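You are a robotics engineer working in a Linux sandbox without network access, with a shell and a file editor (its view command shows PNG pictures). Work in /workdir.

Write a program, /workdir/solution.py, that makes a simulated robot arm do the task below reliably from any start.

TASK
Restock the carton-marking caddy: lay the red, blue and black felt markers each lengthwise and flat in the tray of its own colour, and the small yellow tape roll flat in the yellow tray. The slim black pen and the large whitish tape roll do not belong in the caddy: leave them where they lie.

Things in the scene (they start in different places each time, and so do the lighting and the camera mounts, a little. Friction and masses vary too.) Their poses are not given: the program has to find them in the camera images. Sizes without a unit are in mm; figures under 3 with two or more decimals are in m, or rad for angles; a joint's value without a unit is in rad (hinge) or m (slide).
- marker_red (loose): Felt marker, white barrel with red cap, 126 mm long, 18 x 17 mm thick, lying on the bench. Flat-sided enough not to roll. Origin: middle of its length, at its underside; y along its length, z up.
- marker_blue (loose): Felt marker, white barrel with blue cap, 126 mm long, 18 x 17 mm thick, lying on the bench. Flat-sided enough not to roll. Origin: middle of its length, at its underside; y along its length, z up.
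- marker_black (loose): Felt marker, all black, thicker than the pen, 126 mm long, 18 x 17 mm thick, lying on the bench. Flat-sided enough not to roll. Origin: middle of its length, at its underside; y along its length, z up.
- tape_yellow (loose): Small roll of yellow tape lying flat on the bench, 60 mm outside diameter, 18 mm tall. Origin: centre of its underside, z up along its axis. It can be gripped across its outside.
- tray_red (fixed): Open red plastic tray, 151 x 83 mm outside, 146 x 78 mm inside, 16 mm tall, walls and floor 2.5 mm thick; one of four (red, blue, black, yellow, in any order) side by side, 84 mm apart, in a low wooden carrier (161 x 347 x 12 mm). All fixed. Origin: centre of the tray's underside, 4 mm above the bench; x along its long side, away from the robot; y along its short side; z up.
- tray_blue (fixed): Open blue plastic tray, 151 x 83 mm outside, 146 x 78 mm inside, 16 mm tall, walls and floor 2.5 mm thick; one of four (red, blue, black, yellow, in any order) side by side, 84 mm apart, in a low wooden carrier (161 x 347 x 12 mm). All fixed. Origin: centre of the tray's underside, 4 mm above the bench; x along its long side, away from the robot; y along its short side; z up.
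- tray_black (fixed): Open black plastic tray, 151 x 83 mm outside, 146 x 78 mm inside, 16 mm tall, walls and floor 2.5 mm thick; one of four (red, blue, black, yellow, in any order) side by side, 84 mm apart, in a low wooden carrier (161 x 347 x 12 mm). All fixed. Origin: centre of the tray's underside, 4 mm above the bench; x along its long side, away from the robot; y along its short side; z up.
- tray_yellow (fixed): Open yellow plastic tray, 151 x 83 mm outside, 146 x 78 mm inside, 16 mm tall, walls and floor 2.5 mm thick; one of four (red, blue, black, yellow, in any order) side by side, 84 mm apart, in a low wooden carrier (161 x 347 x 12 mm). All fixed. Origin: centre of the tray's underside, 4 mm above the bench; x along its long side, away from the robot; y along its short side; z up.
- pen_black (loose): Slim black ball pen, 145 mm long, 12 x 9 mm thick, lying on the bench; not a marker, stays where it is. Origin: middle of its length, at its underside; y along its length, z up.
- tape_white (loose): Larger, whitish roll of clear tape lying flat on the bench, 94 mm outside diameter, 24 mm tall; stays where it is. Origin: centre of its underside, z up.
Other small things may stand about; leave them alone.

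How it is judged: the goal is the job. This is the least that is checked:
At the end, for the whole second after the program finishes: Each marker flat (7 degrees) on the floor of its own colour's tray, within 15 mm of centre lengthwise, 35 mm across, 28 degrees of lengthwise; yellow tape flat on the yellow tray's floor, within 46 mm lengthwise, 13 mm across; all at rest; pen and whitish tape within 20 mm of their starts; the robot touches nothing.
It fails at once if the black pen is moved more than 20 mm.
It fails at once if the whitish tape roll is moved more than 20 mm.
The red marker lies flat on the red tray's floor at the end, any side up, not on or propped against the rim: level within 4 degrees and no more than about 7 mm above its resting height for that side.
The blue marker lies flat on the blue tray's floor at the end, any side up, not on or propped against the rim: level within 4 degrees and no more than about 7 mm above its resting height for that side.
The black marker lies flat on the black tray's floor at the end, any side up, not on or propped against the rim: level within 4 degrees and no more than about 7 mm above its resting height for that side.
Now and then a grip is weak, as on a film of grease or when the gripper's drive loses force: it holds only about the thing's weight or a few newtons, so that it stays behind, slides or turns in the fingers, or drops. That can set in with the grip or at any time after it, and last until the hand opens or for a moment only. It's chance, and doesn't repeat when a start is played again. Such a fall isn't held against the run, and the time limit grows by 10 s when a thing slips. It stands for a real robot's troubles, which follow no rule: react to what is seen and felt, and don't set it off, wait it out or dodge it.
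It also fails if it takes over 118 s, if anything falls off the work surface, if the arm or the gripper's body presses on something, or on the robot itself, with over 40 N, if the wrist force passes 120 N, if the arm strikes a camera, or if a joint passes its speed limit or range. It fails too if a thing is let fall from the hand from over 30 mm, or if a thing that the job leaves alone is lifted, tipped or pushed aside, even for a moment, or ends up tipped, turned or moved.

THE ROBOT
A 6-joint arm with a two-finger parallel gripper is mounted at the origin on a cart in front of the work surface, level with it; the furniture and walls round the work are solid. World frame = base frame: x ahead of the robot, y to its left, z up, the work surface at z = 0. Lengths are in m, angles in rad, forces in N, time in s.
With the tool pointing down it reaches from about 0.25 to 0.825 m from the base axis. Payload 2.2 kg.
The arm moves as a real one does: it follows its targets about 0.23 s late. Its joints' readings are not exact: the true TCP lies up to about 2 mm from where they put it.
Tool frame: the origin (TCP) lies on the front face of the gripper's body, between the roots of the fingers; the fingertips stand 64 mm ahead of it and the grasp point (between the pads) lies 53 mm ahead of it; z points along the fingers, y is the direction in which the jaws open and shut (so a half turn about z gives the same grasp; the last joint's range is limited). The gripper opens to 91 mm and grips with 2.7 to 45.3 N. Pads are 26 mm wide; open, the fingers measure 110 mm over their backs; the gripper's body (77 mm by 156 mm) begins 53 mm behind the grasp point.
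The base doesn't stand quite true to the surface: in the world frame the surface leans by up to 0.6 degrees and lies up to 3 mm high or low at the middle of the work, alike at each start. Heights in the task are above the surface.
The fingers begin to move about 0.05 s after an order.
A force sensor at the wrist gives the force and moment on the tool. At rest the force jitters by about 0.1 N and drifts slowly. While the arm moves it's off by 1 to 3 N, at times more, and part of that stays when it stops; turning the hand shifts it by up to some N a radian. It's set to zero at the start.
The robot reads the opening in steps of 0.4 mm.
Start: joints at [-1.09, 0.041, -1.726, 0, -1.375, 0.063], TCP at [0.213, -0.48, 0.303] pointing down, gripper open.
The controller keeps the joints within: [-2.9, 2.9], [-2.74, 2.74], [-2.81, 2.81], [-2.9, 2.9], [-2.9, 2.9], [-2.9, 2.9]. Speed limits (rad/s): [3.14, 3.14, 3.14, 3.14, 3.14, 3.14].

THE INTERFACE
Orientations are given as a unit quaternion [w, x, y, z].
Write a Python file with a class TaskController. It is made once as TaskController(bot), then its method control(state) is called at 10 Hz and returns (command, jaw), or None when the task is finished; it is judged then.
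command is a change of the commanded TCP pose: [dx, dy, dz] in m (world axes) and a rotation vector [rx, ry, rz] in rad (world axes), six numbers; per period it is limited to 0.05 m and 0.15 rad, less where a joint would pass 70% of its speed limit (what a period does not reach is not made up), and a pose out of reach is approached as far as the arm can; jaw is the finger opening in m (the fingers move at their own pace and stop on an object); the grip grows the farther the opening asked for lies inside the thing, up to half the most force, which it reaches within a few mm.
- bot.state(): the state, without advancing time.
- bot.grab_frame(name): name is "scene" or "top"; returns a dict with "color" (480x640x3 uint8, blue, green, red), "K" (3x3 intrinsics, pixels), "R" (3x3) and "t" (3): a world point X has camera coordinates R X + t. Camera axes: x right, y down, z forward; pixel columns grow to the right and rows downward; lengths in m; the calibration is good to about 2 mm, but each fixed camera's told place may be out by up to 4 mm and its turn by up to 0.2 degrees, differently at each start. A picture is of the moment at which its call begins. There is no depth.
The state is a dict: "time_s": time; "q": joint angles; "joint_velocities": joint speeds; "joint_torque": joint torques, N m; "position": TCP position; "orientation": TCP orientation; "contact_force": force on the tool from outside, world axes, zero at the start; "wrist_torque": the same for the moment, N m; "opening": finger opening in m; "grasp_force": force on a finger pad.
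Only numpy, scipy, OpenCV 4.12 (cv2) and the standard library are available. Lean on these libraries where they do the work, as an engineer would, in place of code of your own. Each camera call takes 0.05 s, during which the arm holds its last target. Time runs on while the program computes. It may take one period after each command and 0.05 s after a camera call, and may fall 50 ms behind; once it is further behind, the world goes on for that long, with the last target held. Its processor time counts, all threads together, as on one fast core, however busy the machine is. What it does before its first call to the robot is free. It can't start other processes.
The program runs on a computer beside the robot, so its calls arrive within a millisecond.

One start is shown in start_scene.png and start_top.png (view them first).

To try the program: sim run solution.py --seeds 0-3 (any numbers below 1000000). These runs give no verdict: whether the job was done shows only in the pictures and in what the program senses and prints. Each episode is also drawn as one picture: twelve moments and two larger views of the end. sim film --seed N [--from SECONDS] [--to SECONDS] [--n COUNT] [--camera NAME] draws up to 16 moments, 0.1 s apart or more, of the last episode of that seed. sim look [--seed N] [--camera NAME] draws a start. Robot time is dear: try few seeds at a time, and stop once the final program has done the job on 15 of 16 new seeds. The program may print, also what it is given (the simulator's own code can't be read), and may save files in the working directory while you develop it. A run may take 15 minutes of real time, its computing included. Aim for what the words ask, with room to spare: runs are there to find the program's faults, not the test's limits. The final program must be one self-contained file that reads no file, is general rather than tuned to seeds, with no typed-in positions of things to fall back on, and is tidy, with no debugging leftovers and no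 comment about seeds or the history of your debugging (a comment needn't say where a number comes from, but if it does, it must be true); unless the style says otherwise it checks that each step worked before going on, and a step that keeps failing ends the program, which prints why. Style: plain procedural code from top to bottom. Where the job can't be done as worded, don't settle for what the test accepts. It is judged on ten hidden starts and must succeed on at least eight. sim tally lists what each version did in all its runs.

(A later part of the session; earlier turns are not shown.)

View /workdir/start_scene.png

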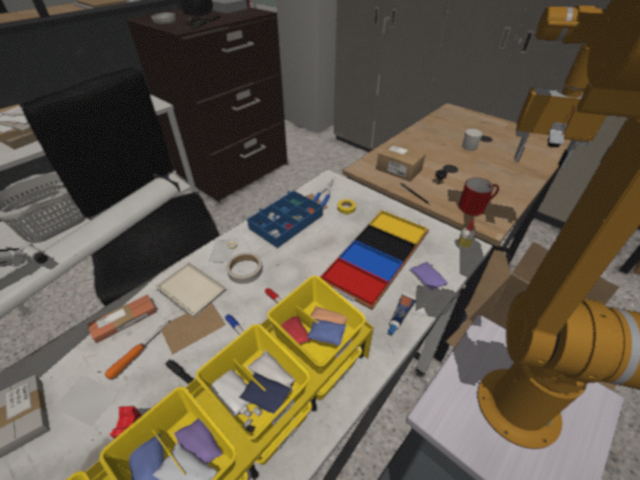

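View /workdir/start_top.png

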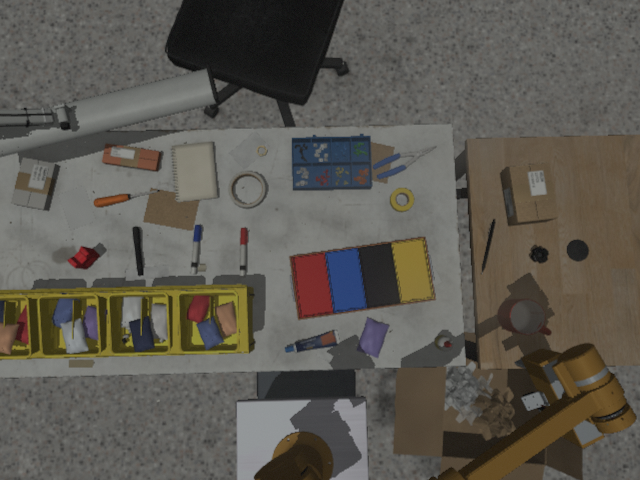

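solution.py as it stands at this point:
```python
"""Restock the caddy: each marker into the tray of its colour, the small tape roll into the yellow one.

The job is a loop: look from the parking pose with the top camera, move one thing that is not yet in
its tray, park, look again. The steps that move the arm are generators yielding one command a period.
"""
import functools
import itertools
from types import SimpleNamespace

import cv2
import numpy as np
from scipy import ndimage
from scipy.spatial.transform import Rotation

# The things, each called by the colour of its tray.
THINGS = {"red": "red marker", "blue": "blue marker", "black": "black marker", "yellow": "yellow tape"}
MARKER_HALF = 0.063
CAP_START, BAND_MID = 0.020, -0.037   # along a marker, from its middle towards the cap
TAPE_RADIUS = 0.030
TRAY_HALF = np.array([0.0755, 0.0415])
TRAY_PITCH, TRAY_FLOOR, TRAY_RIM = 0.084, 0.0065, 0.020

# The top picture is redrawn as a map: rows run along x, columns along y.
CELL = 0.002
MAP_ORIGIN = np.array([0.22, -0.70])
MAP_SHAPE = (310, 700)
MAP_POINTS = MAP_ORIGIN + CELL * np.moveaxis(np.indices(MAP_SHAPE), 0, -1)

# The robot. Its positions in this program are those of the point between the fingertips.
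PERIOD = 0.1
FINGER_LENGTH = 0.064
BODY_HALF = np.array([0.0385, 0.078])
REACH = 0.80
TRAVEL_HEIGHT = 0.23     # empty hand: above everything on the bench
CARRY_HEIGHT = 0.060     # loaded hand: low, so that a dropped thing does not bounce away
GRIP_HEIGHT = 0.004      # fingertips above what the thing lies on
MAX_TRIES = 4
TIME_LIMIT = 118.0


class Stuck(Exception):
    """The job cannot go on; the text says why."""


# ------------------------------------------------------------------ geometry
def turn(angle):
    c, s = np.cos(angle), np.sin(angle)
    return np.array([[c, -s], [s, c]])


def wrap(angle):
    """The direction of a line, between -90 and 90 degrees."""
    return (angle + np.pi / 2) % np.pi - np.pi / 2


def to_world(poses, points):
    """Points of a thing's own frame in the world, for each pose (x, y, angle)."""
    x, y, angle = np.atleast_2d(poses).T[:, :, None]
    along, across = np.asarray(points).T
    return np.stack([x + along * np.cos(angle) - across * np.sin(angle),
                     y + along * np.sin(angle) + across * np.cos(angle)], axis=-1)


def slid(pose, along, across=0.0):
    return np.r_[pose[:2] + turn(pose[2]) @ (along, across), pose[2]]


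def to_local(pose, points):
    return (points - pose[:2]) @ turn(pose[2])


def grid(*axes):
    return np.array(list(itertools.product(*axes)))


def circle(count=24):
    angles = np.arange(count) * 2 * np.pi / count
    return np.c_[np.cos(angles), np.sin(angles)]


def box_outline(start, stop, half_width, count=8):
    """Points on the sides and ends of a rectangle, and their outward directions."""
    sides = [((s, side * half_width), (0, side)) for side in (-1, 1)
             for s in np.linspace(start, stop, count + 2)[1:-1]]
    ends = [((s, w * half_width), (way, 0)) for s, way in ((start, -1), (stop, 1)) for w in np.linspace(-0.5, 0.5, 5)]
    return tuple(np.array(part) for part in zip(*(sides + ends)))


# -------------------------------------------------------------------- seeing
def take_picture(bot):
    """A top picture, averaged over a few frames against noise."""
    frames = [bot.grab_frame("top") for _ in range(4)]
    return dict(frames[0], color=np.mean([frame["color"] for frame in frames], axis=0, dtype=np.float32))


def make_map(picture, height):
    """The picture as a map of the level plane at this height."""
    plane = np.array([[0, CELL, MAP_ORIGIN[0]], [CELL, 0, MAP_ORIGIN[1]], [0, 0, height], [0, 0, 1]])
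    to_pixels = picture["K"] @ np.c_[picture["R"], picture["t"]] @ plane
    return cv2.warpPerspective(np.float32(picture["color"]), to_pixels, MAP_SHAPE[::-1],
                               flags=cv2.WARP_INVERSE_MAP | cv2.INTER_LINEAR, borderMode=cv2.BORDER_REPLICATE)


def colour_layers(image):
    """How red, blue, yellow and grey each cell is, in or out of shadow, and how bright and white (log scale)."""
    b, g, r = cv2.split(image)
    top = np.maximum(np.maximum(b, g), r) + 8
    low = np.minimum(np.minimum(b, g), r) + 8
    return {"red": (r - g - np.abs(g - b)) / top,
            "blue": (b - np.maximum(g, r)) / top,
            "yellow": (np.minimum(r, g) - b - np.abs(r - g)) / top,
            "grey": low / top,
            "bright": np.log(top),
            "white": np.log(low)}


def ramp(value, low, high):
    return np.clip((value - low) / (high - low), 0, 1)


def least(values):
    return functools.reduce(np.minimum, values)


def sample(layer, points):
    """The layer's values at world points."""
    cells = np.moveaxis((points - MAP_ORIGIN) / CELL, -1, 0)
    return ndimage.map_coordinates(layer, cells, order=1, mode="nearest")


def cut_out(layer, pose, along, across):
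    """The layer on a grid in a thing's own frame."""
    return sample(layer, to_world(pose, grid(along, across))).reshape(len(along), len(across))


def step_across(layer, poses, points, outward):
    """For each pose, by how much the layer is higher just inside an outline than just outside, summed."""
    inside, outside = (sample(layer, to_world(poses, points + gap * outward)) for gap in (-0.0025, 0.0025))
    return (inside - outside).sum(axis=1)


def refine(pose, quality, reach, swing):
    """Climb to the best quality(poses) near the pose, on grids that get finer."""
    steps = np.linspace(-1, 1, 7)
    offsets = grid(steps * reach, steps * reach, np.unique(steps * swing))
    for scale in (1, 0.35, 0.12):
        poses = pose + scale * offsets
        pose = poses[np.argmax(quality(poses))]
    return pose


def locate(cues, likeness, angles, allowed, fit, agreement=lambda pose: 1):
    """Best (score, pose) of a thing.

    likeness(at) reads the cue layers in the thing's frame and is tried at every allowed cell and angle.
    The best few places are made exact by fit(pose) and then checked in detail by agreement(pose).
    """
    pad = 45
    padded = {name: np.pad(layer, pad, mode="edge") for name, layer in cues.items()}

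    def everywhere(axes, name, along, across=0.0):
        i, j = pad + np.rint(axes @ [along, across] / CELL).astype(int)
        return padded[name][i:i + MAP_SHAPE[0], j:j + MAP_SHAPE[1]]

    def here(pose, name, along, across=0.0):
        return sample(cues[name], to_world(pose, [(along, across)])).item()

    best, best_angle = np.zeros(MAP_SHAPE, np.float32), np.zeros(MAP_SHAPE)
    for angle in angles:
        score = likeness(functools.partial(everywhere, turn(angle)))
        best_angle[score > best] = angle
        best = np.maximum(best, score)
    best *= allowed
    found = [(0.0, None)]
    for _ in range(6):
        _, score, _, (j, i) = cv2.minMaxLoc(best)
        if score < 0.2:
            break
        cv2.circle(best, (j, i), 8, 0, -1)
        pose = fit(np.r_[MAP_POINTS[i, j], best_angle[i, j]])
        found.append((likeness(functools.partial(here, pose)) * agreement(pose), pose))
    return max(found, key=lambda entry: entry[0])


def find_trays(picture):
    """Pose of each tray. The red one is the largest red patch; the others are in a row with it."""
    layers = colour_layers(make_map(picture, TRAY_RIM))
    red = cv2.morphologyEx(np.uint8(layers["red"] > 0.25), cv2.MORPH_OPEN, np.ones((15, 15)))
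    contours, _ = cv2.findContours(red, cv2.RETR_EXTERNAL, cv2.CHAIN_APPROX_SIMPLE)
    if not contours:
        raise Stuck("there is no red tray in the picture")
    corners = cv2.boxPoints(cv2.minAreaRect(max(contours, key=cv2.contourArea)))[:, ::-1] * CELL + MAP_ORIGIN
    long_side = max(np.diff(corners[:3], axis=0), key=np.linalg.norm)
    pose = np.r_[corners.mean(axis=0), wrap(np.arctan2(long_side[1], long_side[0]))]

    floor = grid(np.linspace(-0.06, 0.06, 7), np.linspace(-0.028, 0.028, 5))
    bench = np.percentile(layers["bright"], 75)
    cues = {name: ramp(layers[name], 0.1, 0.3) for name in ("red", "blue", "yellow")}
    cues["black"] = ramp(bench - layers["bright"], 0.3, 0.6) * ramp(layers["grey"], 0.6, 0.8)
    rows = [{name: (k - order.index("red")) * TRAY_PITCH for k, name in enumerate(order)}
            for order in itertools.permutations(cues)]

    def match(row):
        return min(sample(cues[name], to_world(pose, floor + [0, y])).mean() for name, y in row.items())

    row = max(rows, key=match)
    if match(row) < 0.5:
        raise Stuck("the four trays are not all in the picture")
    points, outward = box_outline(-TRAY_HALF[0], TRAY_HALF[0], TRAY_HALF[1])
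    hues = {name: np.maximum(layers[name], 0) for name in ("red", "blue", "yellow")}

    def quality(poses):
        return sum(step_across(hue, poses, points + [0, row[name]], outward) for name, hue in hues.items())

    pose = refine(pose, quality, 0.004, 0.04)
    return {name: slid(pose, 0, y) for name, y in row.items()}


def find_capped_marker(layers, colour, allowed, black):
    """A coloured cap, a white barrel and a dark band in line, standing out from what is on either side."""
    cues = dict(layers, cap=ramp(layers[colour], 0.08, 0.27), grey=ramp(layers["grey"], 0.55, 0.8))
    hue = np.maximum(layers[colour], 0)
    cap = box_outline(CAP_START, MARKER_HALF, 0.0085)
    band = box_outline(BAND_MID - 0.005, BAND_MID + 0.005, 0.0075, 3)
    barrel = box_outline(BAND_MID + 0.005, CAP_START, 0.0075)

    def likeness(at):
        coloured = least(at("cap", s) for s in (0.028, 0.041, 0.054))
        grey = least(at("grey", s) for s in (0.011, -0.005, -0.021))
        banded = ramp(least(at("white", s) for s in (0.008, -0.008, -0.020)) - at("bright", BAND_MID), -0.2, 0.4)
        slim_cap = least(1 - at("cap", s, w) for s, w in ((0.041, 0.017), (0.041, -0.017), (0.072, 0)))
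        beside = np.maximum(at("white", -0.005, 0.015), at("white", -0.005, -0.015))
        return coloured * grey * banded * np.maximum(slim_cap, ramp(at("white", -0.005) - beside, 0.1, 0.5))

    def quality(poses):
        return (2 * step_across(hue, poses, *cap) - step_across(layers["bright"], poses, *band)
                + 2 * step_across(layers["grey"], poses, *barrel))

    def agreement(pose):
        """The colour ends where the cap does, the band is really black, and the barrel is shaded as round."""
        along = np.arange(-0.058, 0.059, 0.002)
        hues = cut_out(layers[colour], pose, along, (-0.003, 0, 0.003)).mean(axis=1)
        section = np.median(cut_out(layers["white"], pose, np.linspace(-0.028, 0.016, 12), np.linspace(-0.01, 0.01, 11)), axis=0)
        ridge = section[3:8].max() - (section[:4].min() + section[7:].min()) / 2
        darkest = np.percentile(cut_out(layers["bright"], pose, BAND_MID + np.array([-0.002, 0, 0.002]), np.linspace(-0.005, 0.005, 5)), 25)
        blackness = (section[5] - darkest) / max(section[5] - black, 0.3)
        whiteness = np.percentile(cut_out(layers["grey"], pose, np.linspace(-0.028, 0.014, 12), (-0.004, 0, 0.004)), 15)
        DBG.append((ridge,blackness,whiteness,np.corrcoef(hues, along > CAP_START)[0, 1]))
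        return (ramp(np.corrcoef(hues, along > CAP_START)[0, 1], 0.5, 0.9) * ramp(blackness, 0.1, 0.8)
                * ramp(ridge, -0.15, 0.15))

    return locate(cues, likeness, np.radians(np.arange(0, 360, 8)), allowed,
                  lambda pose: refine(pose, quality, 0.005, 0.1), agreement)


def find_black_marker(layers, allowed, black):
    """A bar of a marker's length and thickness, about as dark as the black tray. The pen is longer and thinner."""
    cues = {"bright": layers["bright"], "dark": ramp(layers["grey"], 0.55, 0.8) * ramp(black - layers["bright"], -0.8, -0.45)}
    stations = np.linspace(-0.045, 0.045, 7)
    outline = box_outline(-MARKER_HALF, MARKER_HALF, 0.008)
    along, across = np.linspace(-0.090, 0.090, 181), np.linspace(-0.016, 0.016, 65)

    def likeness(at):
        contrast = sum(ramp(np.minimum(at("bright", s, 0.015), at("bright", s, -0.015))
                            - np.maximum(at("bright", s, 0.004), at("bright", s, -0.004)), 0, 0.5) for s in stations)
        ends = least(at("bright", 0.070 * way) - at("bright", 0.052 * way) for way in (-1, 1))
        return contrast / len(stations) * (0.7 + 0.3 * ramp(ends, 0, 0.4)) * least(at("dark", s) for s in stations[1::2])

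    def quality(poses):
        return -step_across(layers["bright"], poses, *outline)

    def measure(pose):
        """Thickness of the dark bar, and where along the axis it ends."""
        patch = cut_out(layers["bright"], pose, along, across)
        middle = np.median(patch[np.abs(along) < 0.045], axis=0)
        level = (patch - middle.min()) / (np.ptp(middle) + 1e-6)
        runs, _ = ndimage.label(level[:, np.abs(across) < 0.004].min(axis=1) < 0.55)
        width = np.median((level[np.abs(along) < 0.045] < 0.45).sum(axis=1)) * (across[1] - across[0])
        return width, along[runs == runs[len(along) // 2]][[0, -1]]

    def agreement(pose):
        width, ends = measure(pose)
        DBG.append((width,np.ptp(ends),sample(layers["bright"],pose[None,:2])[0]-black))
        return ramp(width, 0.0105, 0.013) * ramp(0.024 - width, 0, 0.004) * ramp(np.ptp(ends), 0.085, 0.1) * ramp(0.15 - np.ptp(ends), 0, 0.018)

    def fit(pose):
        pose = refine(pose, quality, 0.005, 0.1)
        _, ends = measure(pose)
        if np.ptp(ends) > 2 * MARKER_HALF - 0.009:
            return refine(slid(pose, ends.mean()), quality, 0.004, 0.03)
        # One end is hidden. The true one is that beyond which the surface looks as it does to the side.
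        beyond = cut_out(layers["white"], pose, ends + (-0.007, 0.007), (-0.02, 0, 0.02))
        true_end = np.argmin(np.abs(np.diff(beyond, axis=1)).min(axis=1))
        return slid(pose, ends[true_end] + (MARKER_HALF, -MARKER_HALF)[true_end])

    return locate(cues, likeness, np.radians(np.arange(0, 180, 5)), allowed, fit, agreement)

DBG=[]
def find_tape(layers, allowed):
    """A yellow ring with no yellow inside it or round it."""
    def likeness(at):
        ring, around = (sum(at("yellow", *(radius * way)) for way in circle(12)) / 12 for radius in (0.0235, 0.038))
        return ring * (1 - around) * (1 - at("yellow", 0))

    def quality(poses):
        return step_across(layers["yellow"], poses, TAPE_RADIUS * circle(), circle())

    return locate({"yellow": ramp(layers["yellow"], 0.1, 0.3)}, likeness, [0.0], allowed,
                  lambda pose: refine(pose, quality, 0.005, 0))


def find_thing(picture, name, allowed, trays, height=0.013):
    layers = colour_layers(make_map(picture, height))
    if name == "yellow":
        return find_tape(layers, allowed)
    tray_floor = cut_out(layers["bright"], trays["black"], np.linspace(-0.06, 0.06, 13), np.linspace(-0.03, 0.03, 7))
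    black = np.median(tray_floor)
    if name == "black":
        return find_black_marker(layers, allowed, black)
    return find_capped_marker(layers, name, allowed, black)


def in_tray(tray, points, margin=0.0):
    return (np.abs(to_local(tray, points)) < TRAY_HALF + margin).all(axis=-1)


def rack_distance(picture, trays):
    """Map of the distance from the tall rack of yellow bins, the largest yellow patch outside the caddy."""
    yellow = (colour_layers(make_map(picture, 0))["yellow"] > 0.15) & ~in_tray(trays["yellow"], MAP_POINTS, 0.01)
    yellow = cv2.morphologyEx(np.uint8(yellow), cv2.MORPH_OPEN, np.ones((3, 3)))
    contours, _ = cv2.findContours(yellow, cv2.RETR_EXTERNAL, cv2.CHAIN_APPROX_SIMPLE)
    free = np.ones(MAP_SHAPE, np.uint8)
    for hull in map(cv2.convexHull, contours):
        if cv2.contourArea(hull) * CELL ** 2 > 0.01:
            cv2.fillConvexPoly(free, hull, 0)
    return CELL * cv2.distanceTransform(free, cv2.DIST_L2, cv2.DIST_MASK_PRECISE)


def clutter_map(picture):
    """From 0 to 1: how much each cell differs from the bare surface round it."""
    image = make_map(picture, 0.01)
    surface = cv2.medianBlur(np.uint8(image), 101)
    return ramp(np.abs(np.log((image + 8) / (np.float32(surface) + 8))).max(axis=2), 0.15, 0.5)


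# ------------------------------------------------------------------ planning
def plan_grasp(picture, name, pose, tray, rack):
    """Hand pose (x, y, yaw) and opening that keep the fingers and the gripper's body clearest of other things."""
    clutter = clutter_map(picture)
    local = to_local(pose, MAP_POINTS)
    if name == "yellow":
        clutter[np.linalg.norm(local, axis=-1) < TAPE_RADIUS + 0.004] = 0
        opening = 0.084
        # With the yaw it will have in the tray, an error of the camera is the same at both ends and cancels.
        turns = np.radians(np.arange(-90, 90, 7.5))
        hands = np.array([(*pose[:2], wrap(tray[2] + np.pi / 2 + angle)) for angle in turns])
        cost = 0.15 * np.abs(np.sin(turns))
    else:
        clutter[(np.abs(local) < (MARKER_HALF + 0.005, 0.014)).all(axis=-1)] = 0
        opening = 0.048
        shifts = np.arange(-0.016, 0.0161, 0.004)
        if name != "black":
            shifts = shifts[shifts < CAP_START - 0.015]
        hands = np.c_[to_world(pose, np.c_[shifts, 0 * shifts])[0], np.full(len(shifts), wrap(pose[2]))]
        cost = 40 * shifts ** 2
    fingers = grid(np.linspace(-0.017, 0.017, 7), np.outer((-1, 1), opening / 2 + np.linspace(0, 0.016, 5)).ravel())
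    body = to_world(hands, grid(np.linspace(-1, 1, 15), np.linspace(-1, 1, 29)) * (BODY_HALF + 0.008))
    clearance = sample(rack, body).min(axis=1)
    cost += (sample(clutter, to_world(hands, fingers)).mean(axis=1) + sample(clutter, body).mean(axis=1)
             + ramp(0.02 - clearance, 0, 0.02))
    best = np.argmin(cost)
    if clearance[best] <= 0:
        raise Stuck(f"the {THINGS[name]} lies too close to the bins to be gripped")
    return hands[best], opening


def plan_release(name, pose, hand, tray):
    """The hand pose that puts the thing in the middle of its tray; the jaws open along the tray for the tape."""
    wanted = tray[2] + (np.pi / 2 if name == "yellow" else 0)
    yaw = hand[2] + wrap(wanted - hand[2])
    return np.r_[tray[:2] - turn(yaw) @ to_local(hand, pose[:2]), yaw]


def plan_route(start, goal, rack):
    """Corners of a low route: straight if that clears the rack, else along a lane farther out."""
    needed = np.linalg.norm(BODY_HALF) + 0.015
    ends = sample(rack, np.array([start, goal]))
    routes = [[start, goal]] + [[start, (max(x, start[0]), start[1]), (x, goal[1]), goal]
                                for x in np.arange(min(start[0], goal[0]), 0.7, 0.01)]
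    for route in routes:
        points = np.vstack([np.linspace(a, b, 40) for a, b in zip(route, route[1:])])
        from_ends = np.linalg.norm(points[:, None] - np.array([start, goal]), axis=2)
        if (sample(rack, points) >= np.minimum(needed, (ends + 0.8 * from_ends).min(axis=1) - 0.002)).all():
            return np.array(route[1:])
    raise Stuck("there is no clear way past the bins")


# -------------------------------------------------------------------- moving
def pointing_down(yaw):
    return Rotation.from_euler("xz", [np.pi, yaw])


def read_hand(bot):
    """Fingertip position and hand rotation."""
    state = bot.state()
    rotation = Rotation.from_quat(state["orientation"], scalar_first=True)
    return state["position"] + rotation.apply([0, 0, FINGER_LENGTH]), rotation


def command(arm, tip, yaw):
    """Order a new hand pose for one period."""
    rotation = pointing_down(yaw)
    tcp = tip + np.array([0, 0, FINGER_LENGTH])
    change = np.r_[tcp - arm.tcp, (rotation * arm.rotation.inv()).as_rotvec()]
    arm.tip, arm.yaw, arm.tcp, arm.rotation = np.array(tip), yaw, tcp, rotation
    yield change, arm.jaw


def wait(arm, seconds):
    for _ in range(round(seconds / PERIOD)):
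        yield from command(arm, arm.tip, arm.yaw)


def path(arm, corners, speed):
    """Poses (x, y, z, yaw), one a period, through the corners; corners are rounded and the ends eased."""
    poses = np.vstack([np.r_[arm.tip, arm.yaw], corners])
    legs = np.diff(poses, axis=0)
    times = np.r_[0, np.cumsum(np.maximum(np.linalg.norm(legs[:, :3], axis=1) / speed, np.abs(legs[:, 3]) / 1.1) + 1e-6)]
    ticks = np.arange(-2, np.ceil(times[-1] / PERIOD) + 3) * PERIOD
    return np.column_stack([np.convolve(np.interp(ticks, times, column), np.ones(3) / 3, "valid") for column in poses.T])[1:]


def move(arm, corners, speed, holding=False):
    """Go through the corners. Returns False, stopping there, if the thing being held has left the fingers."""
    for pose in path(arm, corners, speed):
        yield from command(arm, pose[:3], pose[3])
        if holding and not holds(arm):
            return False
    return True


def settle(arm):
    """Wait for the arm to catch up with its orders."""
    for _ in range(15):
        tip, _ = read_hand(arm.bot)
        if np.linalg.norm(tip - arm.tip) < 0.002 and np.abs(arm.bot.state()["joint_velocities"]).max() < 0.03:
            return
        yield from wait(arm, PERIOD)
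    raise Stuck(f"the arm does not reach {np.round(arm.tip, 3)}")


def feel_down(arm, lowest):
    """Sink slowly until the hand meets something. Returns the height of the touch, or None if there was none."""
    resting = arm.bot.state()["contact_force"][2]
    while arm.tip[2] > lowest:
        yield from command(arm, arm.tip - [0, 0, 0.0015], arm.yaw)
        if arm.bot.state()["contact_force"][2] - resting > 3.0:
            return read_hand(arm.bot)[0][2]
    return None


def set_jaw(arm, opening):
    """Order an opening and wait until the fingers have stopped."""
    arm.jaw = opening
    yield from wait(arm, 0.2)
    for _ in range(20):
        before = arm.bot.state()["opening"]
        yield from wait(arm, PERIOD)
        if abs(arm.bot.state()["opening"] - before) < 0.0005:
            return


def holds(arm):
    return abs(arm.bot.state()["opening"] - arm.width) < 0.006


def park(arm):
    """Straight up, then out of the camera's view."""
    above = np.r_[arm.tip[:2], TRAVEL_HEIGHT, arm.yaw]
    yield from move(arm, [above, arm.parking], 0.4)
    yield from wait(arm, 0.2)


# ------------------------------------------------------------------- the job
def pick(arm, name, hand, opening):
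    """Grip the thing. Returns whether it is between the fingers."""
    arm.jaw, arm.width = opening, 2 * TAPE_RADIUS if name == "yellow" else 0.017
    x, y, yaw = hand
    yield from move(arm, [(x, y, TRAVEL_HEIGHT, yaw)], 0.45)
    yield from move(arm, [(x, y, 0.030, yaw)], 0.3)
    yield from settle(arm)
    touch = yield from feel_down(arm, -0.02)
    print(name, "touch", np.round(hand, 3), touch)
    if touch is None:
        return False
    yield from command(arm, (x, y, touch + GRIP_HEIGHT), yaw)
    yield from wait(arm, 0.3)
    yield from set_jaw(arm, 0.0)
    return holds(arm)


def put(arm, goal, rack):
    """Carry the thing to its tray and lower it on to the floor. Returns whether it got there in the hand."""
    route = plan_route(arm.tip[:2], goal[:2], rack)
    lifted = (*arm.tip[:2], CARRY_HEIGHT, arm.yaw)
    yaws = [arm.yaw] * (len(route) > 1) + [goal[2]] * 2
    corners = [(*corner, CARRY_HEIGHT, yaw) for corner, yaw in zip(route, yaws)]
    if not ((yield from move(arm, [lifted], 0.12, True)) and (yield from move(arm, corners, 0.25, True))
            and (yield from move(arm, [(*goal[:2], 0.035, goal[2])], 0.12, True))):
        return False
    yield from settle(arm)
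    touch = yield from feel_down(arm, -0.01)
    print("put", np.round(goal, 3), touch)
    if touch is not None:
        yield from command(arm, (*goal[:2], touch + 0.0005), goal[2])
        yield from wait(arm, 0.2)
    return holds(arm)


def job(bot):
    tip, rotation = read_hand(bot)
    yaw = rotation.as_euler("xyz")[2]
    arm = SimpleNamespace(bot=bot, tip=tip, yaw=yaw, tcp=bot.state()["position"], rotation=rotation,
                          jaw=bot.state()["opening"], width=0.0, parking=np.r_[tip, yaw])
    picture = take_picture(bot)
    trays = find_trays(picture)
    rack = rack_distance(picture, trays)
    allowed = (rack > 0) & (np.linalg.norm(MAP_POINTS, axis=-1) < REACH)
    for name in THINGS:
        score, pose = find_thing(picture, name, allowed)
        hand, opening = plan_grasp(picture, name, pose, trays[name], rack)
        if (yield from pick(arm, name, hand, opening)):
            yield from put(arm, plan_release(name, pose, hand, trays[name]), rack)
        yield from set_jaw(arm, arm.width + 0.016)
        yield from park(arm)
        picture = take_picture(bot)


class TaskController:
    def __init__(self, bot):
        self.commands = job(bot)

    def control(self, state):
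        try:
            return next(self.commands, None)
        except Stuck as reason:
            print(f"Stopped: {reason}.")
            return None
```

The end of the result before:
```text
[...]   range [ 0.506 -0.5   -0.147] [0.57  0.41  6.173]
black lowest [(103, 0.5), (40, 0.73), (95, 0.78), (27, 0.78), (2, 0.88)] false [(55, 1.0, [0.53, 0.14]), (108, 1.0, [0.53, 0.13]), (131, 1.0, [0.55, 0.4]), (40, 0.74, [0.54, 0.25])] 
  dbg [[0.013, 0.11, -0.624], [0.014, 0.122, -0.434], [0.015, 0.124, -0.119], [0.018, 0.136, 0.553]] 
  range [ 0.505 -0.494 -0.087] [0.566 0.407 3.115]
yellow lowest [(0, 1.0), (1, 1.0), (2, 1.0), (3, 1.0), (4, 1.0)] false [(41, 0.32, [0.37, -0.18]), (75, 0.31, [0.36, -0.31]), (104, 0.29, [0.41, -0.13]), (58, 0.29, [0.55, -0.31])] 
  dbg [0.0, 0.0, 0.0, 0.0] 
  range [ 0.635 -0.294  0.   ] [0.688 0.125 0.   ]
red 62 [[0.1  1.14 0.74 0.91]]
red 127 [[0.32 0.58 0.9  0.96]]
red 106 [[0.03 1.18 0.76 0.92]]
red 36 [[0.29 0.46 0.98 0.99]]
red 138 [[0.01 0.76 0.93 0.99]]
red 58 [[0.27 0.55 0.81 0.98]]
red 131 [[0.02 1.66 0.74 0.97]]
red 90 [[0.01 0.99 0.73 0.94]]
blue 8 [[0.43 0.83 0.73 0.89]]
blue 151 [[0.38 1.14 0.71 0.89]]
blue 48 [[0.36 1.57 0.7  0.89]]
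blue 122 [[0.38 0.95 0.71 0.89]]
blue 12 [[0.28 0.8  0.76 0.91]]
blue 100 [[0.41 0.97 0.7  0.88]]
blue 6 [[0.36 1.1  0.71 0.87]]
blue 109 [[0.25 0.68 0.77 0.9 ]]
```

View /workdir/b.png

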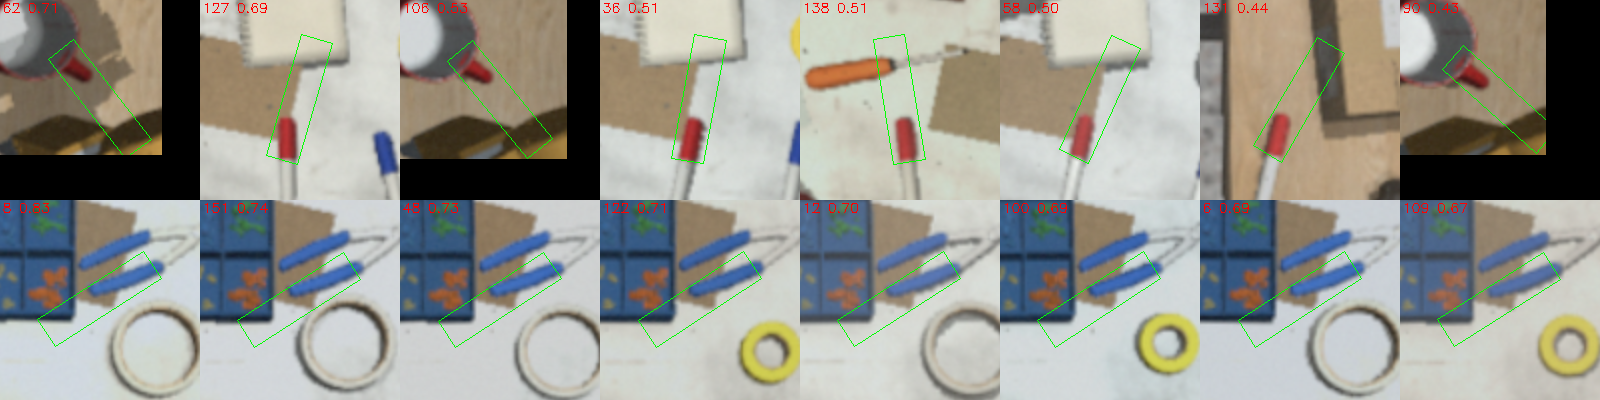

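```bash
cd /workdir; python3 - <<'E'
s=open('solution.py').read()
def rep(a,b):
    global s
    assert s.count(a)==1,a
    s=s.replace(a,b)
rep("        DBG.append((ridge,blackness,whiteness,np.corrcoef(hues, along > CAP_START)[0, 1]))\n","")
rep('''        DBG.append((width,np.ptp(ends),sample(layers["bright"],pose[None,:2])[0]-black))\n''',"")
rep("\nDBG=[]\n","\n\n")
rep("0.5, 0.9) * ramp(blackness, 0.1, 0.8)\n                * ramp(ridge, -0.15, 0.15))","0.75, 0.93) * ramp(blackness, 0.1, 0.8)\n                * ramp(whiteness, 0.72, 0.86) * ramp(ridge, -0.15, 0.15))")
rep("the band is really black, and the barrel is shaded as round.","the band is really black, the barrel white and round.")

a=s.index("def find_thing("); b=s.index("def in_tray(")
s=s[:a]+'''def find_by_looks(picture, name, allowed, trays):
    layers = colour_layers(make_map(picture, THING_HEIGHT))
    if name == "yellow":
        return find_tape(layers, allowed)
    tray_floor = cut_out(layers["bright"], trays["black"], np.linspace(-0.06, 0.06, 13), np.linspace(-0.03, 0.03, 7))
    if name == "black":
        return find_black_marker(layers, allowed, np.median(tray_floor))
    return find_capped_marker(layers, name, allowed, np.median(tray_floor))


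def change_map(picture, first):
    """How much each cell has changed since the first picture, in grey levels."""
    now, before = (cv2.GaussianBlur(make_map(p, THING_HEIGHT), (0, 0), 0.8) for p in (picture, first))
    exposure = np.median(((now + 1) / (before + 1))[::4, ::4], axis=(0, 1)).astype(np.float32)
    return np.abs(now - exposure * before).mean(axis=2)


def find_by_change(change, name, allowed):
    """A thing on a tray of its own colour shows only as a change of the picture."""
    cues = {"change": ramp(change, 0.6, 2.0)}
    strength = np.log(change + 1)
    if name == "yellow":
        def likeness(at):
            edges = sum(np.maximum(at("change", *(0.017 * way)), at("change", *(0.028 * way))) for way in circle(12))
            return edges / 12 * (1 - 0.7 * sum(at("change", *(0.042 * way)) for way in circle(12)) / 12)

        def quality(poses):
            return (step_across(strength, poses, 0.032 * circle(), circle())
                    - step_across(strength, poses, 0.014 * circle(), circle()))

        return locate(cues, likeness, [0.0], allowed, lambda pose: refine(pose, quality, 0.008, 0))

    stations = np.linspace(-0.058, 0.058, 11)
    outline = box_outline(-MARKER_HALF, MARKER_HALF, 0.0085)

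    def likeness(at):
        return sum(at("change", s) * (1 - 0.7 * np.minimum(at("change", s, 0.016), at("change", s, -0.016)))
                   for s in stations) / len(stations)

    return locate(cues, likeness, np.radians(np.arange(0, 180, 5)), allowed,
                  lambda pose: refine(pose, lambda poses: step_across(strength, poses, *outline), 0.008, 0.06))


def covered_by(name, pose, margin):
    """The map cells that a thing covers."""
    local = to_local(pose, MAP_POINTS)
    if name == "yellow":
        return np.linalg.norm(local, axis=-1) < TAPE_RADIUS + margin
    return (np.abs(local) < np.array([MARKER_HALF, MARKER_RADIUS]) + margin).all(axis=-1)


def find_again(scene, name):
    """Pose of a thing that was handled, or None. It is where it lay at first, or where the picture has changed."""
    change = change_map(scene.picture, scene.first_picture)
    changed = cv2.dilate(np.uint8(change > 6), np.ones((9, 9))) > 0
    allowed = scene.reachable & (changed | covered_by(name, scene.first_poses[name], 0))
    score, pose = find_by_looks(scene.picture, name, allowed, scene.trays)
    print("   looks", name, round(score, 2), pose)
    if score < 0.55 and name in ("black", "yellow"):
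        for other, other_pose in scene.poses.items():
            if other != name:
                change[covered_by(other, other_pose, 0.008)] = 0
        found = find_by_change(change, name, in_tray(scene.trays[name], MAP_POINTS, 0.025))
        print("   change", name, found)
        score, pose = max((score, pose), found, key=lambda entry: entry[0])
    return pose if score >= MIN_SCORE else None


'''+s[b:]

a=s.index("# ------------------------------------------------------------------ planning"); b=s.index("def plan_release(")
s=s[:a]+'''def wall_map(trays):
    """The cells taken up by the trays' walls and by the carrier round them."""
    caddy = np.any([in_tray(tray, MAP_POINTS, 0.005) for tray in trays.values()], axis=0)
    floors = np.any([in_tray(tray, MAP_POINTS, -TRAY_WALL) for tray in trays.values()], axis=0)
    return np.float32(caddy & ~floors)


# ------------------------------------------------------------------ planning
def lies_within(name, pose, tray):
    """Whether the thing is wholly inside the tray's walls, and so on its floor."""
    outline = TAPE_RADIUS * circle() if name == "yellow" else grid((-MARKER_HALF, MARKER_HALF), (-0.007, 0.007))
    return in_tray(tray, to_world(pose, outline), -0.001).all()


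def is_stowed(name, pose, tray):
    lengthwise = name == "yellow" or abs(wrap(pose[2] - tray[2])) < np.radians(15)
    return lengthwise and lies_within(name, pose, tray)


def plan_grasp(scene, name):
    """The hand pose (x, y, yaw) and opening that keep fingers and gripper body clearest of other things.

    Also tells whether a tray wall stands in the way of the fingers even so.
    """
    pose = scene.poses[name]
    clutter = clutter_map(scene.picture)
    clutter[covered_by(name, pose, 0.005)] = 0
    for tray in scene.trays.values():
        clutter[in_tray(tray, MAP_POINTS)] = 0
    for other, other_pose in scene.poses.items():
        if other != name:
            clutter[covered_by(other, other_pose, 0.002)] = 1
    if name == "yellow":
        # At the yaw it will have in the tray, an error of the camera is the same at both ends and cancels.
        turns = np.radians(np.arange(-90, 90, 7.5))
        hands = np.array([(*pose[:2], wrap(scene.trays[name][2] + np.pi / 2 + angle)) for angle in turns])
        awkward, openings = 0.15 * np.abs(np.sin(turns)), (0.084, 0.074)
    else:
        shifts = np.arange(-0.016, 0.0161 if name == "black" else 0.0041, 0.004)   # the pads stay off a cap
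        hands = np.array([slid(pose, shift) for shift in shifts])
        hands[:, 2] = wrap(pose[2])
        awkward, openings = 40 * shifts ** 2, (0.048, 0.038, 0.030)

    body = to_world(hands, grid(np.linspace(-1, 1, 15), np.linspace(-1, 1, 29)) * (BODY_HALF + 0.008))
    clearance = sample(scene.rack, body).min(axis=1)
    awkward = awkward + sample(clutter, body).mean(axis=1) + ramp(0.02 - clearance, 0, 0.02) + 10 * (clearance <= 0)
    choices = []
    for rank, opening in enumerate(openings):
        pad = np.linspace(-0.015, 0.015, 9)
        fingers = grid(pad, np.outer((-1, 1), opening / 2 + np.linspace(0, 0.014, 5)).ravel())
        sweep = grid(pad, np.outer((-1, 1), np.linspace(WIDTHS[name] / 2, opening / 2 + 0.012, 12)).ravel())
        walled = sample(scene.walls, to_world(hands, sweep)).max(axis=1) > 0.5
        costs = awkward + sample(clutter, to_world(hands, fingers)).mean(axis=1) + 0.2 * rank + 2 * walled
        choices += [(cost, hand, opening, blocked) for cost, hand, blocked in zip(costs, hands, walled)]
    cost, hand, opening, walled = min(choices, key=lambda choice: choice[0])
    if cost >= 10:
        raise Stuck(f"the {THINGS[name]} lies too close to the bins to be gripped")
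    return hand, opening, walled


'''+s[b:]

a=s.index("def path(arm")
s=s[:a]+'''def path(arm, corners, speed):
    """Poses (x, y, z, yaw), one a period, through the corners; corners are rounded and the ends eased."""
    poses = np.vstack([np.r_[arm.tip, arm.yaw], corners])
    legs = np.diff(poses, axis=0)
    durations = np.maximum(np.linalg.norm(legs[:, :3], axis=1) / speed, np.abs(legs[:, 3]) / TURN_SPEED)
    times = np.r_[0, np.cumsum(durations + 1e-6)]
    ticks = np.arange(-1, np.ceil(times[-1] / PERIOD) + 3) * PERIOD
    return np.column_stack([np.convolve(np.interp(ticks, times, column), np.ones(3) / 3, "valid") for column in poses.T])


def force(arm):
    return arm.bot.state()["contact_force"]


def check_hand(arm, resting):
    """Raise Setback if the thing carried has left the fingers or the hand has run into something."""
    if arm.held is not None and abs(arm.bot.state()["opening"] - arm.held) > 0.007:
        raise Setback("it slipped from the fingers")
    if resting is not None and np.linalg.norm(force(arm) - resting) > BUMP_FORCE:
        raise Setback("the hand met something on its way")


def move(arm, corners, speed, guarded=True):
    resting = force(arm) if guarded else None
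    for pose in path(arm, corners, speed):
        yield from command(arm, pose[:3], pose[3])
        check_hand(arm, resting)


def settle(arm):
    """Wait for the arm to catch up with its orders."""
    resting = force(arm)
    for _ in range(20):
        if np.linalg.norm(read_hand(arm.bot)[0] - arm.tip) < 0.0025:
            return
        yield from wait(arm, PERIOD)
        check_hand(arm, resting)
    raise Setback("the arm did not get to where it was sent")


def touch_down(arm, back_off, at_least=-1.0):
    """Sink slowly until the hand meets something, then rise by back_off until it no longer presses."""
    resting = force(arm)[2]
    while force(arm)[2] - resting < TOUCH_FORCE:
        if arm.tip[2] < -0.02:
            raise Setback("there was no surface under the hand")
        yield from command(arm, arm.tip - (0, 0, FEEL_SPEED * PERIOD), arm.yaw)
        check_hand(arm, None)
    touch = read_hand(arm.bot)[0][2]
    print("   touch", np.round(arm.tip[:2], 3), round(touch * 1000, 1))
    height = max(touch + back_off, at_least)
    yield from command(arm, (*arm.tip[:2], height), arm.yaw)
    for _ in range(12):
        yield from wait(arm, PERIOD)
        if force(arm)[2] - resting < TOUCH_FORCE and read_hand(arm.bot)[0][2] > height - 0.002:
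            break
    return touch


def set_jaw(arm, opening):
    """Order an opening and wait until the fingers have stopped."""
    arm.jaw, arm.held = opening, None
    yield from wait(arm, 0.2)
    for _ in range(20):
        before = arm.bot.state()["opening"]
        yield from wait(arm, PERIOD)
        if abs(arm.bot.state()["opening"] - before) < 0.0005:
            return


def park(arm):
    """Straight up, slowly at first, then out of the camera's view."""
    yield from move(arm, [(*arm.tip[:2], arm.tip[2] + 0.025, arm.yaw)], 0.12, guarded=False)
    yield from move(arm, [(*arm.tip[:2], TRAVEL_HEIGHT, arm.yaw), arm.parking], 0.42, guarded=False)
    yield from wait(arm, 0.2)


# ------------------------------------------------------------------- the job
def reach_down(arm, hand, opening, height):
    arm.jaw = opening
    yield from move(arm, [(*hand[:2], TRAVEL_HEIGHT, hand[2])], 0.45)
    yield from move(arm, [(*hand[:2], height, hand[2])], 0.3)
    yield from settle(arm)


def grip(arm, name, opening):
    """Shut the fingers on the thing, and once more if the grip is weak."""
    for last_go in (False, True):
        yield from set_jaw(arm, 0.0)
        state = arm.bot.state()
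        print("   grip", state["opening"], state["grasp_force"])
        if abs(state["opening"] - WIDTHS[name]) > 0.006:
            raise Setback(f"the fingers shut to {1000 * state['opening']:.0f} mm")
        if state["grasp_force"] > FIRM_GRIP or last_go:
            arm.held = state["opening"]
            return
        print(f"The grip on the {THINGS[name]} is weak; gripping again.")
        yield from set_jaw(arm, min(opening, WIDTHS[name] + 0.012))


def drag(arm, name, pose, tray):
    """Draw a thing away from a tray's wall with the shut fingers, so that they can get round it."""
    yaw = wrap(tray[2] if name == "yellow" else pose[2])
    yield from reach_down(arm, (*pose[:2], yaw), 0.0, CADDY_HOVER)
    yield from touch_down(arm, -0.0015)
    yield from move(arm, [(*tray[:2], arm.tip[2], yaw)], 0.04, guarded=False)
    yield from wait(arm, 0.3)
    yield from move(arm, [(*tray[:2], arm.tip[2] + 0.006, yaw)], 0.03, guarded=False)
    yield from wait(arm, 0.3)


def stow(arm, scene, name):
    """One try at putting a thing into its tray."""
    pose = scene.poses[name]
    hand, opening, walled = plan_grasp(scene, name)
    print("   plan", np.round(hand, 3), opening, walled)
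    for tray in scene.trays.values():
        if walled and lies_within(name, pose, tray) and np.linalg.norm(pose[:2] - tray[:2]) > 0.008:
            yield from drag(arm, name, pose, tray)
            return
    goal = plan_release(name, pose, hand, scene.trays[name])
    route = plan_route(hand[:2], goal[:2], scene.rack)

    in_caddy = any(in_tray(tray, pose[:2], 0.05) for tray in scene.trays.values())
    yield from reach_down(arm, hand, opening, CADDY_HOVER if in_caddy else BENCH_HOVER)
    if walled:
        yield from touch_down(arm, 0.002, at_least=TRAY_RIM + 0.003)
    else:
        yield from touch_down(arm, GRIP_HEIGHT)
    yield from grip(arm, name, opening)

    yield from move(arm, [(*hand[:2], CARRY_HEIGHT, hand[2])], 0.12)
    yaws = [hand[2]] * (len(route) > 1) + [goal[2]] * 2
    yield from move(arm, [(*corner, CARRY_HEIGHT, yaw) for corner, yaw in zip(route, yaws)], 0.25)
    yield from move(arm, [(*goal[:2], CADDY_HOVER - 0.006, goal[2])], 0.12)
    yield from settle(arm)
    yield from touch_down(arm, 0.002)
    yield from set_jaw(arm, arm.held + 0.016)


def back_out(arm):
    """After a setback: stop, set down whatever is still in the hand, and free the fingers."""
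    tip, _ = read_hand(arm.bot)
    yield from move(arm, [(*tip, arm.yaw)], 0.3, guarded=False) if arm.held is None else wait(arm, 0)
    yield from wait(arm, 0.3)


def survey(bot):
    """Everything that the first picture tells."""
    picture = take_picture(bot)
    trays = find_trays(picture)
    rack = rack_distance(picture, trays)
    reachable = (rack > 0.03) & (np.linalg.norm(MAP_POINTS, axis=-1) < REACH)
    poses = {}
    for name, title in THINGS.items():
        score, poses[name] = find_by_looks(picture, name, reachable, trays)
        if score < MIN_SCORE:
            raise Stuck(f"the {title} is not to be seen")
    return SimpleNamespace(picture=picture, first_picture=picture, poses=poses, first_poses=dict(poses),
                           trays=trays, walls=wall_map(trays), rack=rack, reachable=reachable)


def job(bot):
    tip, rotation = read_hand(bot)
    yaw = rotation.as_euler("xyz")[2]
    arm = SimpleNamespace(bot=bot, tip=tip, yaw=yaw, tcp=bot.state()["position"], rotation=rotation,
                          jaw=bot.state()["opening"], held=None, parking=np.r_[tip, yaw])
    scene = survey(bot)
    tries = dict.fromkeys(THINGS, 0)
    while True:
        waiting = [name for name in THINGS if not is_stowed(name, scene.poses[name], scene.trays[name])]
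        if not waiting:
            print("All four things are in their trays.")
            return
        name = waiting[0]
        if tries[name] == MAX_TRIES:
            raise Stuck(f"the {THINGS[name]} is still not in its tray after {MAX_TRIES} tries")
        tries[name] += 1
        try:
            yield from stow(arm, scene, name)
        except Setback as trouble:
            print(f"Try {tries[name]} with the {THINGS[name]} failed: {trouble}.")
            yield from back_out(arm)
        yield from park(arm)

        scene.picture = take_picture(bot)
        for name in THINGS:
            if tries[name] > 0:
                pose = find_again(scene, name)
                if pose is None:
                    raise Stuck(f"the {THINGS[name]} is no longer to be seen")
                scene.poses[name] = pose
                print("   in tray", name, np.round(to_local(scene.trays[name], pose[:2]) * 1000, 1))


class TaskController:
    def __init__(self, bot):
        self.commands = job(bot)

    def control(self, state):
        try:
            return next(self.commands, None)
        except Stuck as reason:
            print(f"Stopped: {reason}.")
            return None
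'''
a=s.index("def back_out("); b=s.index("def survey(")
s=s[:a]+'''def back_out(arm, name):
    """After a setback: stop, set down what is still in the hand, and free the fingers."""
    still_held = arm.held is not None and abs(arm.bot.state()["opening"] - arm.held) < 0.007
    arm.held = None
    yield from move(arm, [(*read_hand(arm.bot)[0], arm.yaw)], 0.3, guarded=False)
    yield from wait(arm, 0.3)
    if still_held:
        yield from touch_down(arm, 0.002)
    if arm.jaw == 0:
        yield from set_jaw(arm, min(max(arm.bot.state()["opening"], WIDTHS[name]) + 0.012, 0.09))


'''+s[b:]
rep("yield from back_out(arm)","yield from back_out(arm, name)")
rep('''MARKER_HALF = 0.063
''','''WIDTHS = {"red": 0.016, "blue": 0.016, "black": 0.016, "yellow": 0.060}
MARKER_HALF, MARKER_RADIUS = 0.063, 0.009
''')
rep("TRAY_PITCH, TRAY_FLOOR, TRAY_RIM = 0.084, 0.0065, 0.020","TRAY_PITCH, TRAY_WALL, TRAY_RIM = 0.084, 0.0025, 0.020")
rep("np.indices(MAP_SHAPE), 0, -1)\n","np.indices(MAP_SHAPE), 0, -1)\nTHING_HEIGHT = 0.015     # about that of the outline of a thing seen from above\nMIN_SCORE = 0.3          # of a match, from 0 to 1\n")
rep('''MAX_TRIES = 4
TIME_LIMIT = 118.0
''','''BENCH_HOVER = 0.024      # from these heights down the hand feels its way
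CADDY_HOVER = 0.036
FEEL_SPEED, TURN_SPEED = 0.013, 1.1
TOUCH_FORCE, BUMP_FORCE, FIRM_GRIP = 3.0, 12.0, 10.0
MAX_TRIES = 4
''')
rep('''class Stuck(''','''class Setback(Exception):
    """A try has gone wrong; the text says how."""


class Stuck(''')
open('solution.py','w').write(s)
E
sed -i 's/find_thing/find_by_looks/g' tv.py; python3 tv.py | grep lowest; cat solution.py devtail.py > dev.py; sim run dev.py --seeds 1-4
```

```text
red lowest [(27, 0.56), (23, 0.69), (52, 0.78), (63, 0.8), (117, 0.83)] false [(127, 0.72, [0.61, 0.24]), (36, 0.5, [0.61, 0.24]), (121, 0.46, [0.63, 0.41]), (58, 0.42, [0.61, 0.25])] 
blue lowest [(89, 0.44), (146, 0.72), (117, 0.76), (84, 0.78), (111, 0.82)] false [(132, 0.59, [0.62, 0.24]), (140, 0.51, [0.63, 0.38]), (149, 0.44, [0.63, 0.41]), (31, 0.41, [0.59, 0.12])] 
black lowest [(103, 0.5), (40, 0.7), (95, 0.78), (27, 0.78), (2, 0.88)] false [(55, 1.0, [0.53, 0.14]), (108, 1.0, [0.53, 0.13]), (102, 0.72, [0.52, 0.14]), (121, 0.31, [0.57, -0.59])] 
yellow lowest [(0, 1.0), (1, 1.0), (2, 1.0), (3, 1.0), (4, 1.0)] false [(41, 0.33, [0.37, -0.18]), (108, 0.33, [0.37, -0.29]), (119, 0.31, [0.41, -0.15]), (104, 0.31, [0.41, -0.13])] 
seed 1: ran (86.54 s, 2.49 s of it while the program computed)
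  peaks (forces smoothed over 0.04 s; joint_speed as a share of its limit): {'wrist_N': 21.91, 'joint_speed': 0.38}
  printed:
       plan [0.509 0.153 0.016] 0.048 False
       touch [0.509 0.153] -2.6
       grip 0.015288 21.854793721050783
       touch [ 0.473 -0.227] 10.4
       looks red 1.0 [ 0.47665    -0.22213333  6.15093263]
       in tray red [2.9 5.1]
       plan [0.54  0.409 0.012] 0.048 False
       touch [0.54  0.409] -4.5
       grip 0.015288 22.021279568610908
       touch [ 0.465 -0.058] 9.2
       looks red 1.0 [ 0.47535    -0.22155    -0.06466667]
       in tray red [1.6 5.6]
       looks blue 1.0 [ 0.48268333 -0.05416667 -0.049     ]
       in tray blue [1.2 5.1]
       plan [0.522 0.249 0.059] 0.048 False
       touch [0.522 0.249] -3.3
       grip 0.015288 21.904165277219363
    Try 1 with the black marker failed: it slipped from the fingers.
       looks red 1.0 [ 0.47665    -0.22233333  6.15093263]
       in tray red [2.9 4.9]
       looks blue 1.0 [ 0.48268333 -0.05416667 -0.049     ]
       in tray blue [1.2 5.1]
       looks black 0.89 [0.52541768 0.25200502 0.045     ]
       in tray black [ 29.7 564.9]
       plan [0.521 0.252 0.045] 0.048 False
       touch [0.521 0.252] -3.3
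       grip 0.015288 21.863502174636977
       touch [ 0.466 -0.311] 11.0
       looks red 1.0 [ 0.47535    -0.22155    -0.06466667]
       in tray red [1.6 5.6]
       looks blue 1.0 [ 0.48268333 -0.05416667 -0.049     ]
       in tray blue [1.2 5.1]
       looks black 0.0 None
       change black (np.float64(0.8037744852332782), array([ 0.47133333, -0.3024    ,  3.08832619]))
       in tray black [1.3 8.6]
       plan [ 0.64  -0.269  1.524] 0.084 False
       touch [ 0.64  -0.269] 0.8
       grip 0.058408 22.649862325930876
       touch [ 0.477 -0.143] 9.9
       looks red 1.0 [ 0.47665    -0.22213333  6.15093263]
       in tray red [2.9 5.1]
       looks blue 1.0 [ 0.48268333 -0.05416667 -0.049     ]
       in tray blue [1.2 5.1]
       looks black 0.0 None
       change black (np.float64(0.7309901878156532), array([ 0.47114667, -0.30205333,  3.05525973]))
       in tray black [1.1 9. ]
       looks yellow 0.2 [ 0.46433333 -0.1         0.        ]
       change yellow (np.float64(1.0), array([ 0.4724, -0.1404,  0.    ]))
       in tray yellow [-5.1  2.5]
    All four things are in their trays.
    log 3
seed 2: ran (72.4 s, 2.15 s of it while the program computed)
  peaks (forces smoothed over 0.04 s; joint_speed as a share of its limit): {'wrist_N': 28.49, 'joint_speed': 0.41}
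  printed:
       plan [ 0.537  0.376 -0.016] 0.048 False
       touch [0.537 0.376] -4.3
       grip 0.014896 22.169693377800286
       touch [ 0.436 -0.016] 8.8
       looks red 1.0 [ 0.4532     -0.01358333  0.03933333]
       in tray red [1.1 2. ]
       plan [ 0.534  0.15  -0.189] 0.048 False
       touch [0.534 0.15 ] -2.6
       grip 0.015288 21.977607802716648
       touch [ 0.458 -0.1  ] 9.5
       looks red 1.0 [ 0.4532     -0.01358333  0.03733333]
       in tray red [1.1 2. ]
       looks blue 1.0 [ 0.45558333 -0.09821667  0.031     ]
       in tray blue [1.5 1.4]
       plan [0.534 0.243 0.083] 0.048 False
       touch [0.534 0.243] -3.2
       grip 0.014896 22.170084149111062
       touch [ 0.442 -0.268] 10.7
       looks red 1.0 [ 0.4532     -0.01358333  0.03933333]
       in tray red [1.1 2. ]
       looks blue 1.0 [ 0.45558333 -0.09803333  0.035     ]
       in tray blue [1.5 1.5]
       looks black 0.0 None
       change black (np.float64(0.7830494547781661), array([ 0.45376   , -0.27066667,  0.0198    ]))
       in tray black [-4.4 -3. ]
       plan [ 0.681  0.115 -1.547] 0.084 False
       touch [0.681 0.115] -1.7
       grip 0.0588 22.624077002472518
       touch [ 0.456 -0.184] 8.0
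       looks red 1.0 [ 0.4532     -0.01358333  0.03933333]
       in tray red [1.1 2. ]
       looks blue 1.0 [ 0.45558333 -0.09821667  0.031     ]
       in tray blue [1.5 1.4]
       looks black 0.0 None
       change black (np.float64(0.7802221384112132), array([ 0.45768   , -0.27069333,  0.02      ]))
       in tray black [-0.5 -3.1]
       looks yellow 0.27 [ 0.4718     -0.23058333  0.        ]
       change yellow (np.float64(0.8438952798955143), array([ 0.45757333, -0.19333333,  0.        ]))
       in tray yellow [ 1.2 -9.8]
    All four things are in their trays.
    log 2
seed 3: ran (72.03 s, 2.17 s of it while the program computed)
  peaks (forces smoothed over 0.04 s; joint_speed as a share of its limit): {'wrist_N': 23.84, 'joint_speed': 0.39}
  printed:
       plan [ 0.53   0.398 -0.023] 0.048 False
       touch [0.53  0.398] -4.5
       grip 0.014896 22.230079828295857
       touch [ 0.446 -0.189] 10.0
       looks red 1.0 [ 0.44778333 -0.19158333  6.17922563]
       in tray red [ 2.5 -2.6]
       plan [ 0.522 -0.487 -0.092] 0.048 False
       touch [ 0.522 -0.487] 0.8
       grip 0.015288 22.135152819100767
       touch [ 0.441 -0.273] 10.7
       looks red 1.0 [ 0.44778333 -0.19158333  6.1808923 ]
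       in tray red [ 2.5 -2.6]
       looks blue 1.0 [ 0.437      -0.27558333  6.1728923 ]
       in tray blue [-0.1 -3.2]
       plan [ 0.515  0.145 -0.172] 0.048 False
       touch [0.515 0.145] -2.6
       grip 0.014896 22.21108378143981
       touch [ 0.466 -0.022] 9.0
       looks red 1.0 [ 0.44778333 -0.19158333  6.1808923 ]
       in tray red [ 2.5 -2.6]
       looks blue 1.0 [ 0.437      -0.27558333  6.1728923 ]
       in tray blue [-0.1 -3.2]
       looks black 0.82 [ 0.46184584 -0.02473153  3.03865952]
       in tray black [ 0.4 -3.2]
       plan [ 0.642 -0.271  1.474] 0.084 False
       touch [ 0.642 -0.271] 0.9
       grip 0.058408 22.65039779268074
       touch [ 0.454 -0.105] 7.3
       looks red 1.0 [ 0.44778333 -0.19158333  6.1828923 ]
       in tray red [ 2.5 -2.6]
       looks blue 1.0 [ 0.437      -0.27558333  6.1728923 ]
       in tray blue [-0.1 -3.2]
       looks black 0.79 [ 0.46225667 -0.02471667  3.03619286]
       in tray black [ 0.8 -3.1]
       looks yellow 0.0 None
       change yellow (np.float64(1.0), array([ 0.45408, -0.1056 ,  0.     ]))
       in tray yellow [ 0.4 -0.4]
    All four things are in their trays.
    log 1
seed 4: ran (70.16 s, 2.41 s of it while the program computed)
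  peaks (forces smoothed over 0.04 s; joint_speed as a share of its limit): {'wrist_N': 26.84, 'joint_speed': 0.42}
  printed:
       plan [ 0.509 -0.478 -0.016] 0.048 False
       touch [ 0.509 -0.478] 0.7
       grip 0.015288 22.023479542677933
       touch [ 0.447 -0.088] 9.5
       looks red 1.0 [ 4.58366667e-01 -8.60166667e-02 -3.33333333e-04]
       in tray red [3.4 2.1]
       plan [0.514 0.158 0.   ] 0.048 False
       touch [0.514 0.158] -2.7
       grip 0.014896 22.163048263311484
       touch [ 0.453 -0.172] 9.9
       looks red 1.0 [ 4.58366667e-01 -8.60166667e-02 -3.33333333e-04]
       in tray red [3.4 2.1]
       looks blue 1.0 [ 0.45758333 -0.16983333  0.02333333]
       in tray blue [0.9 2.3]
       plan [ 0.538  0.255 -0.141] 0.048 False
       touch [0.538 0.255] -3.3
       grip 0.014896 22.22865839175265
       touch [ 0.442 -0.256] 10.6
       looks red 1.0 [ 4.58366667e-01 -8.60166667e-02 -3.33333333e-04]
       in tray red [3.4 2.1]
       looks blue 1.0 [ 0.45758333 -0.16983333  0.01933333]
       in tray blue [0.9 2.3]
       looks black 0.0 None
       change black (np.float64(0.8717826957052405), array([ 0.45176   , -0.25293333,  0.0318    ]))
       in tray black [-6.6  3.4]
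       plan [ 0.634 -0.283 -1.55 ] 0.084 False
       touch [ 0.634 -0.283] 0.9
       grip 0.0588 22.649665320531085
       touch [ 0.453 -0.004] 8.8
       looks red 1.0 [ 4.58366667e-01 -8.60166667e-02 -3.33333333e-04]
       in tray red [3.4 2.1]
       looks blue 1.0 [ 0.45758333 -0.16983333  0.01933333]
       in tray blue [0.9 2.3]
       looks black 0.0 None
       change black (np.float64(0.8192925263534893), array([ 0.45176   , -0.25261333,  0.0318    ]))
       in tray black [-6.6  3.7]
       looks yellow 0.06 [ 0.26538333 -0.3558      0.        ]
       change yellow (np.float64(0.999795875987426), array([ 0.44866667, -0.00594667,  0.        ]))
       in tray yellow [-4.7 -1.6]
    All four things are in their trays.
    log 1
seed 1 drawn, picture: /workdir/pics/film_17_1.png
seed 2 drawn, picture: /workdir/pics/film_17_2.png
seed 3 drawn, picture: /workdir/pics/film_17_3.png
seed 4 drawn, picture: /workdir/pics/film_17_4.png
4 run
```

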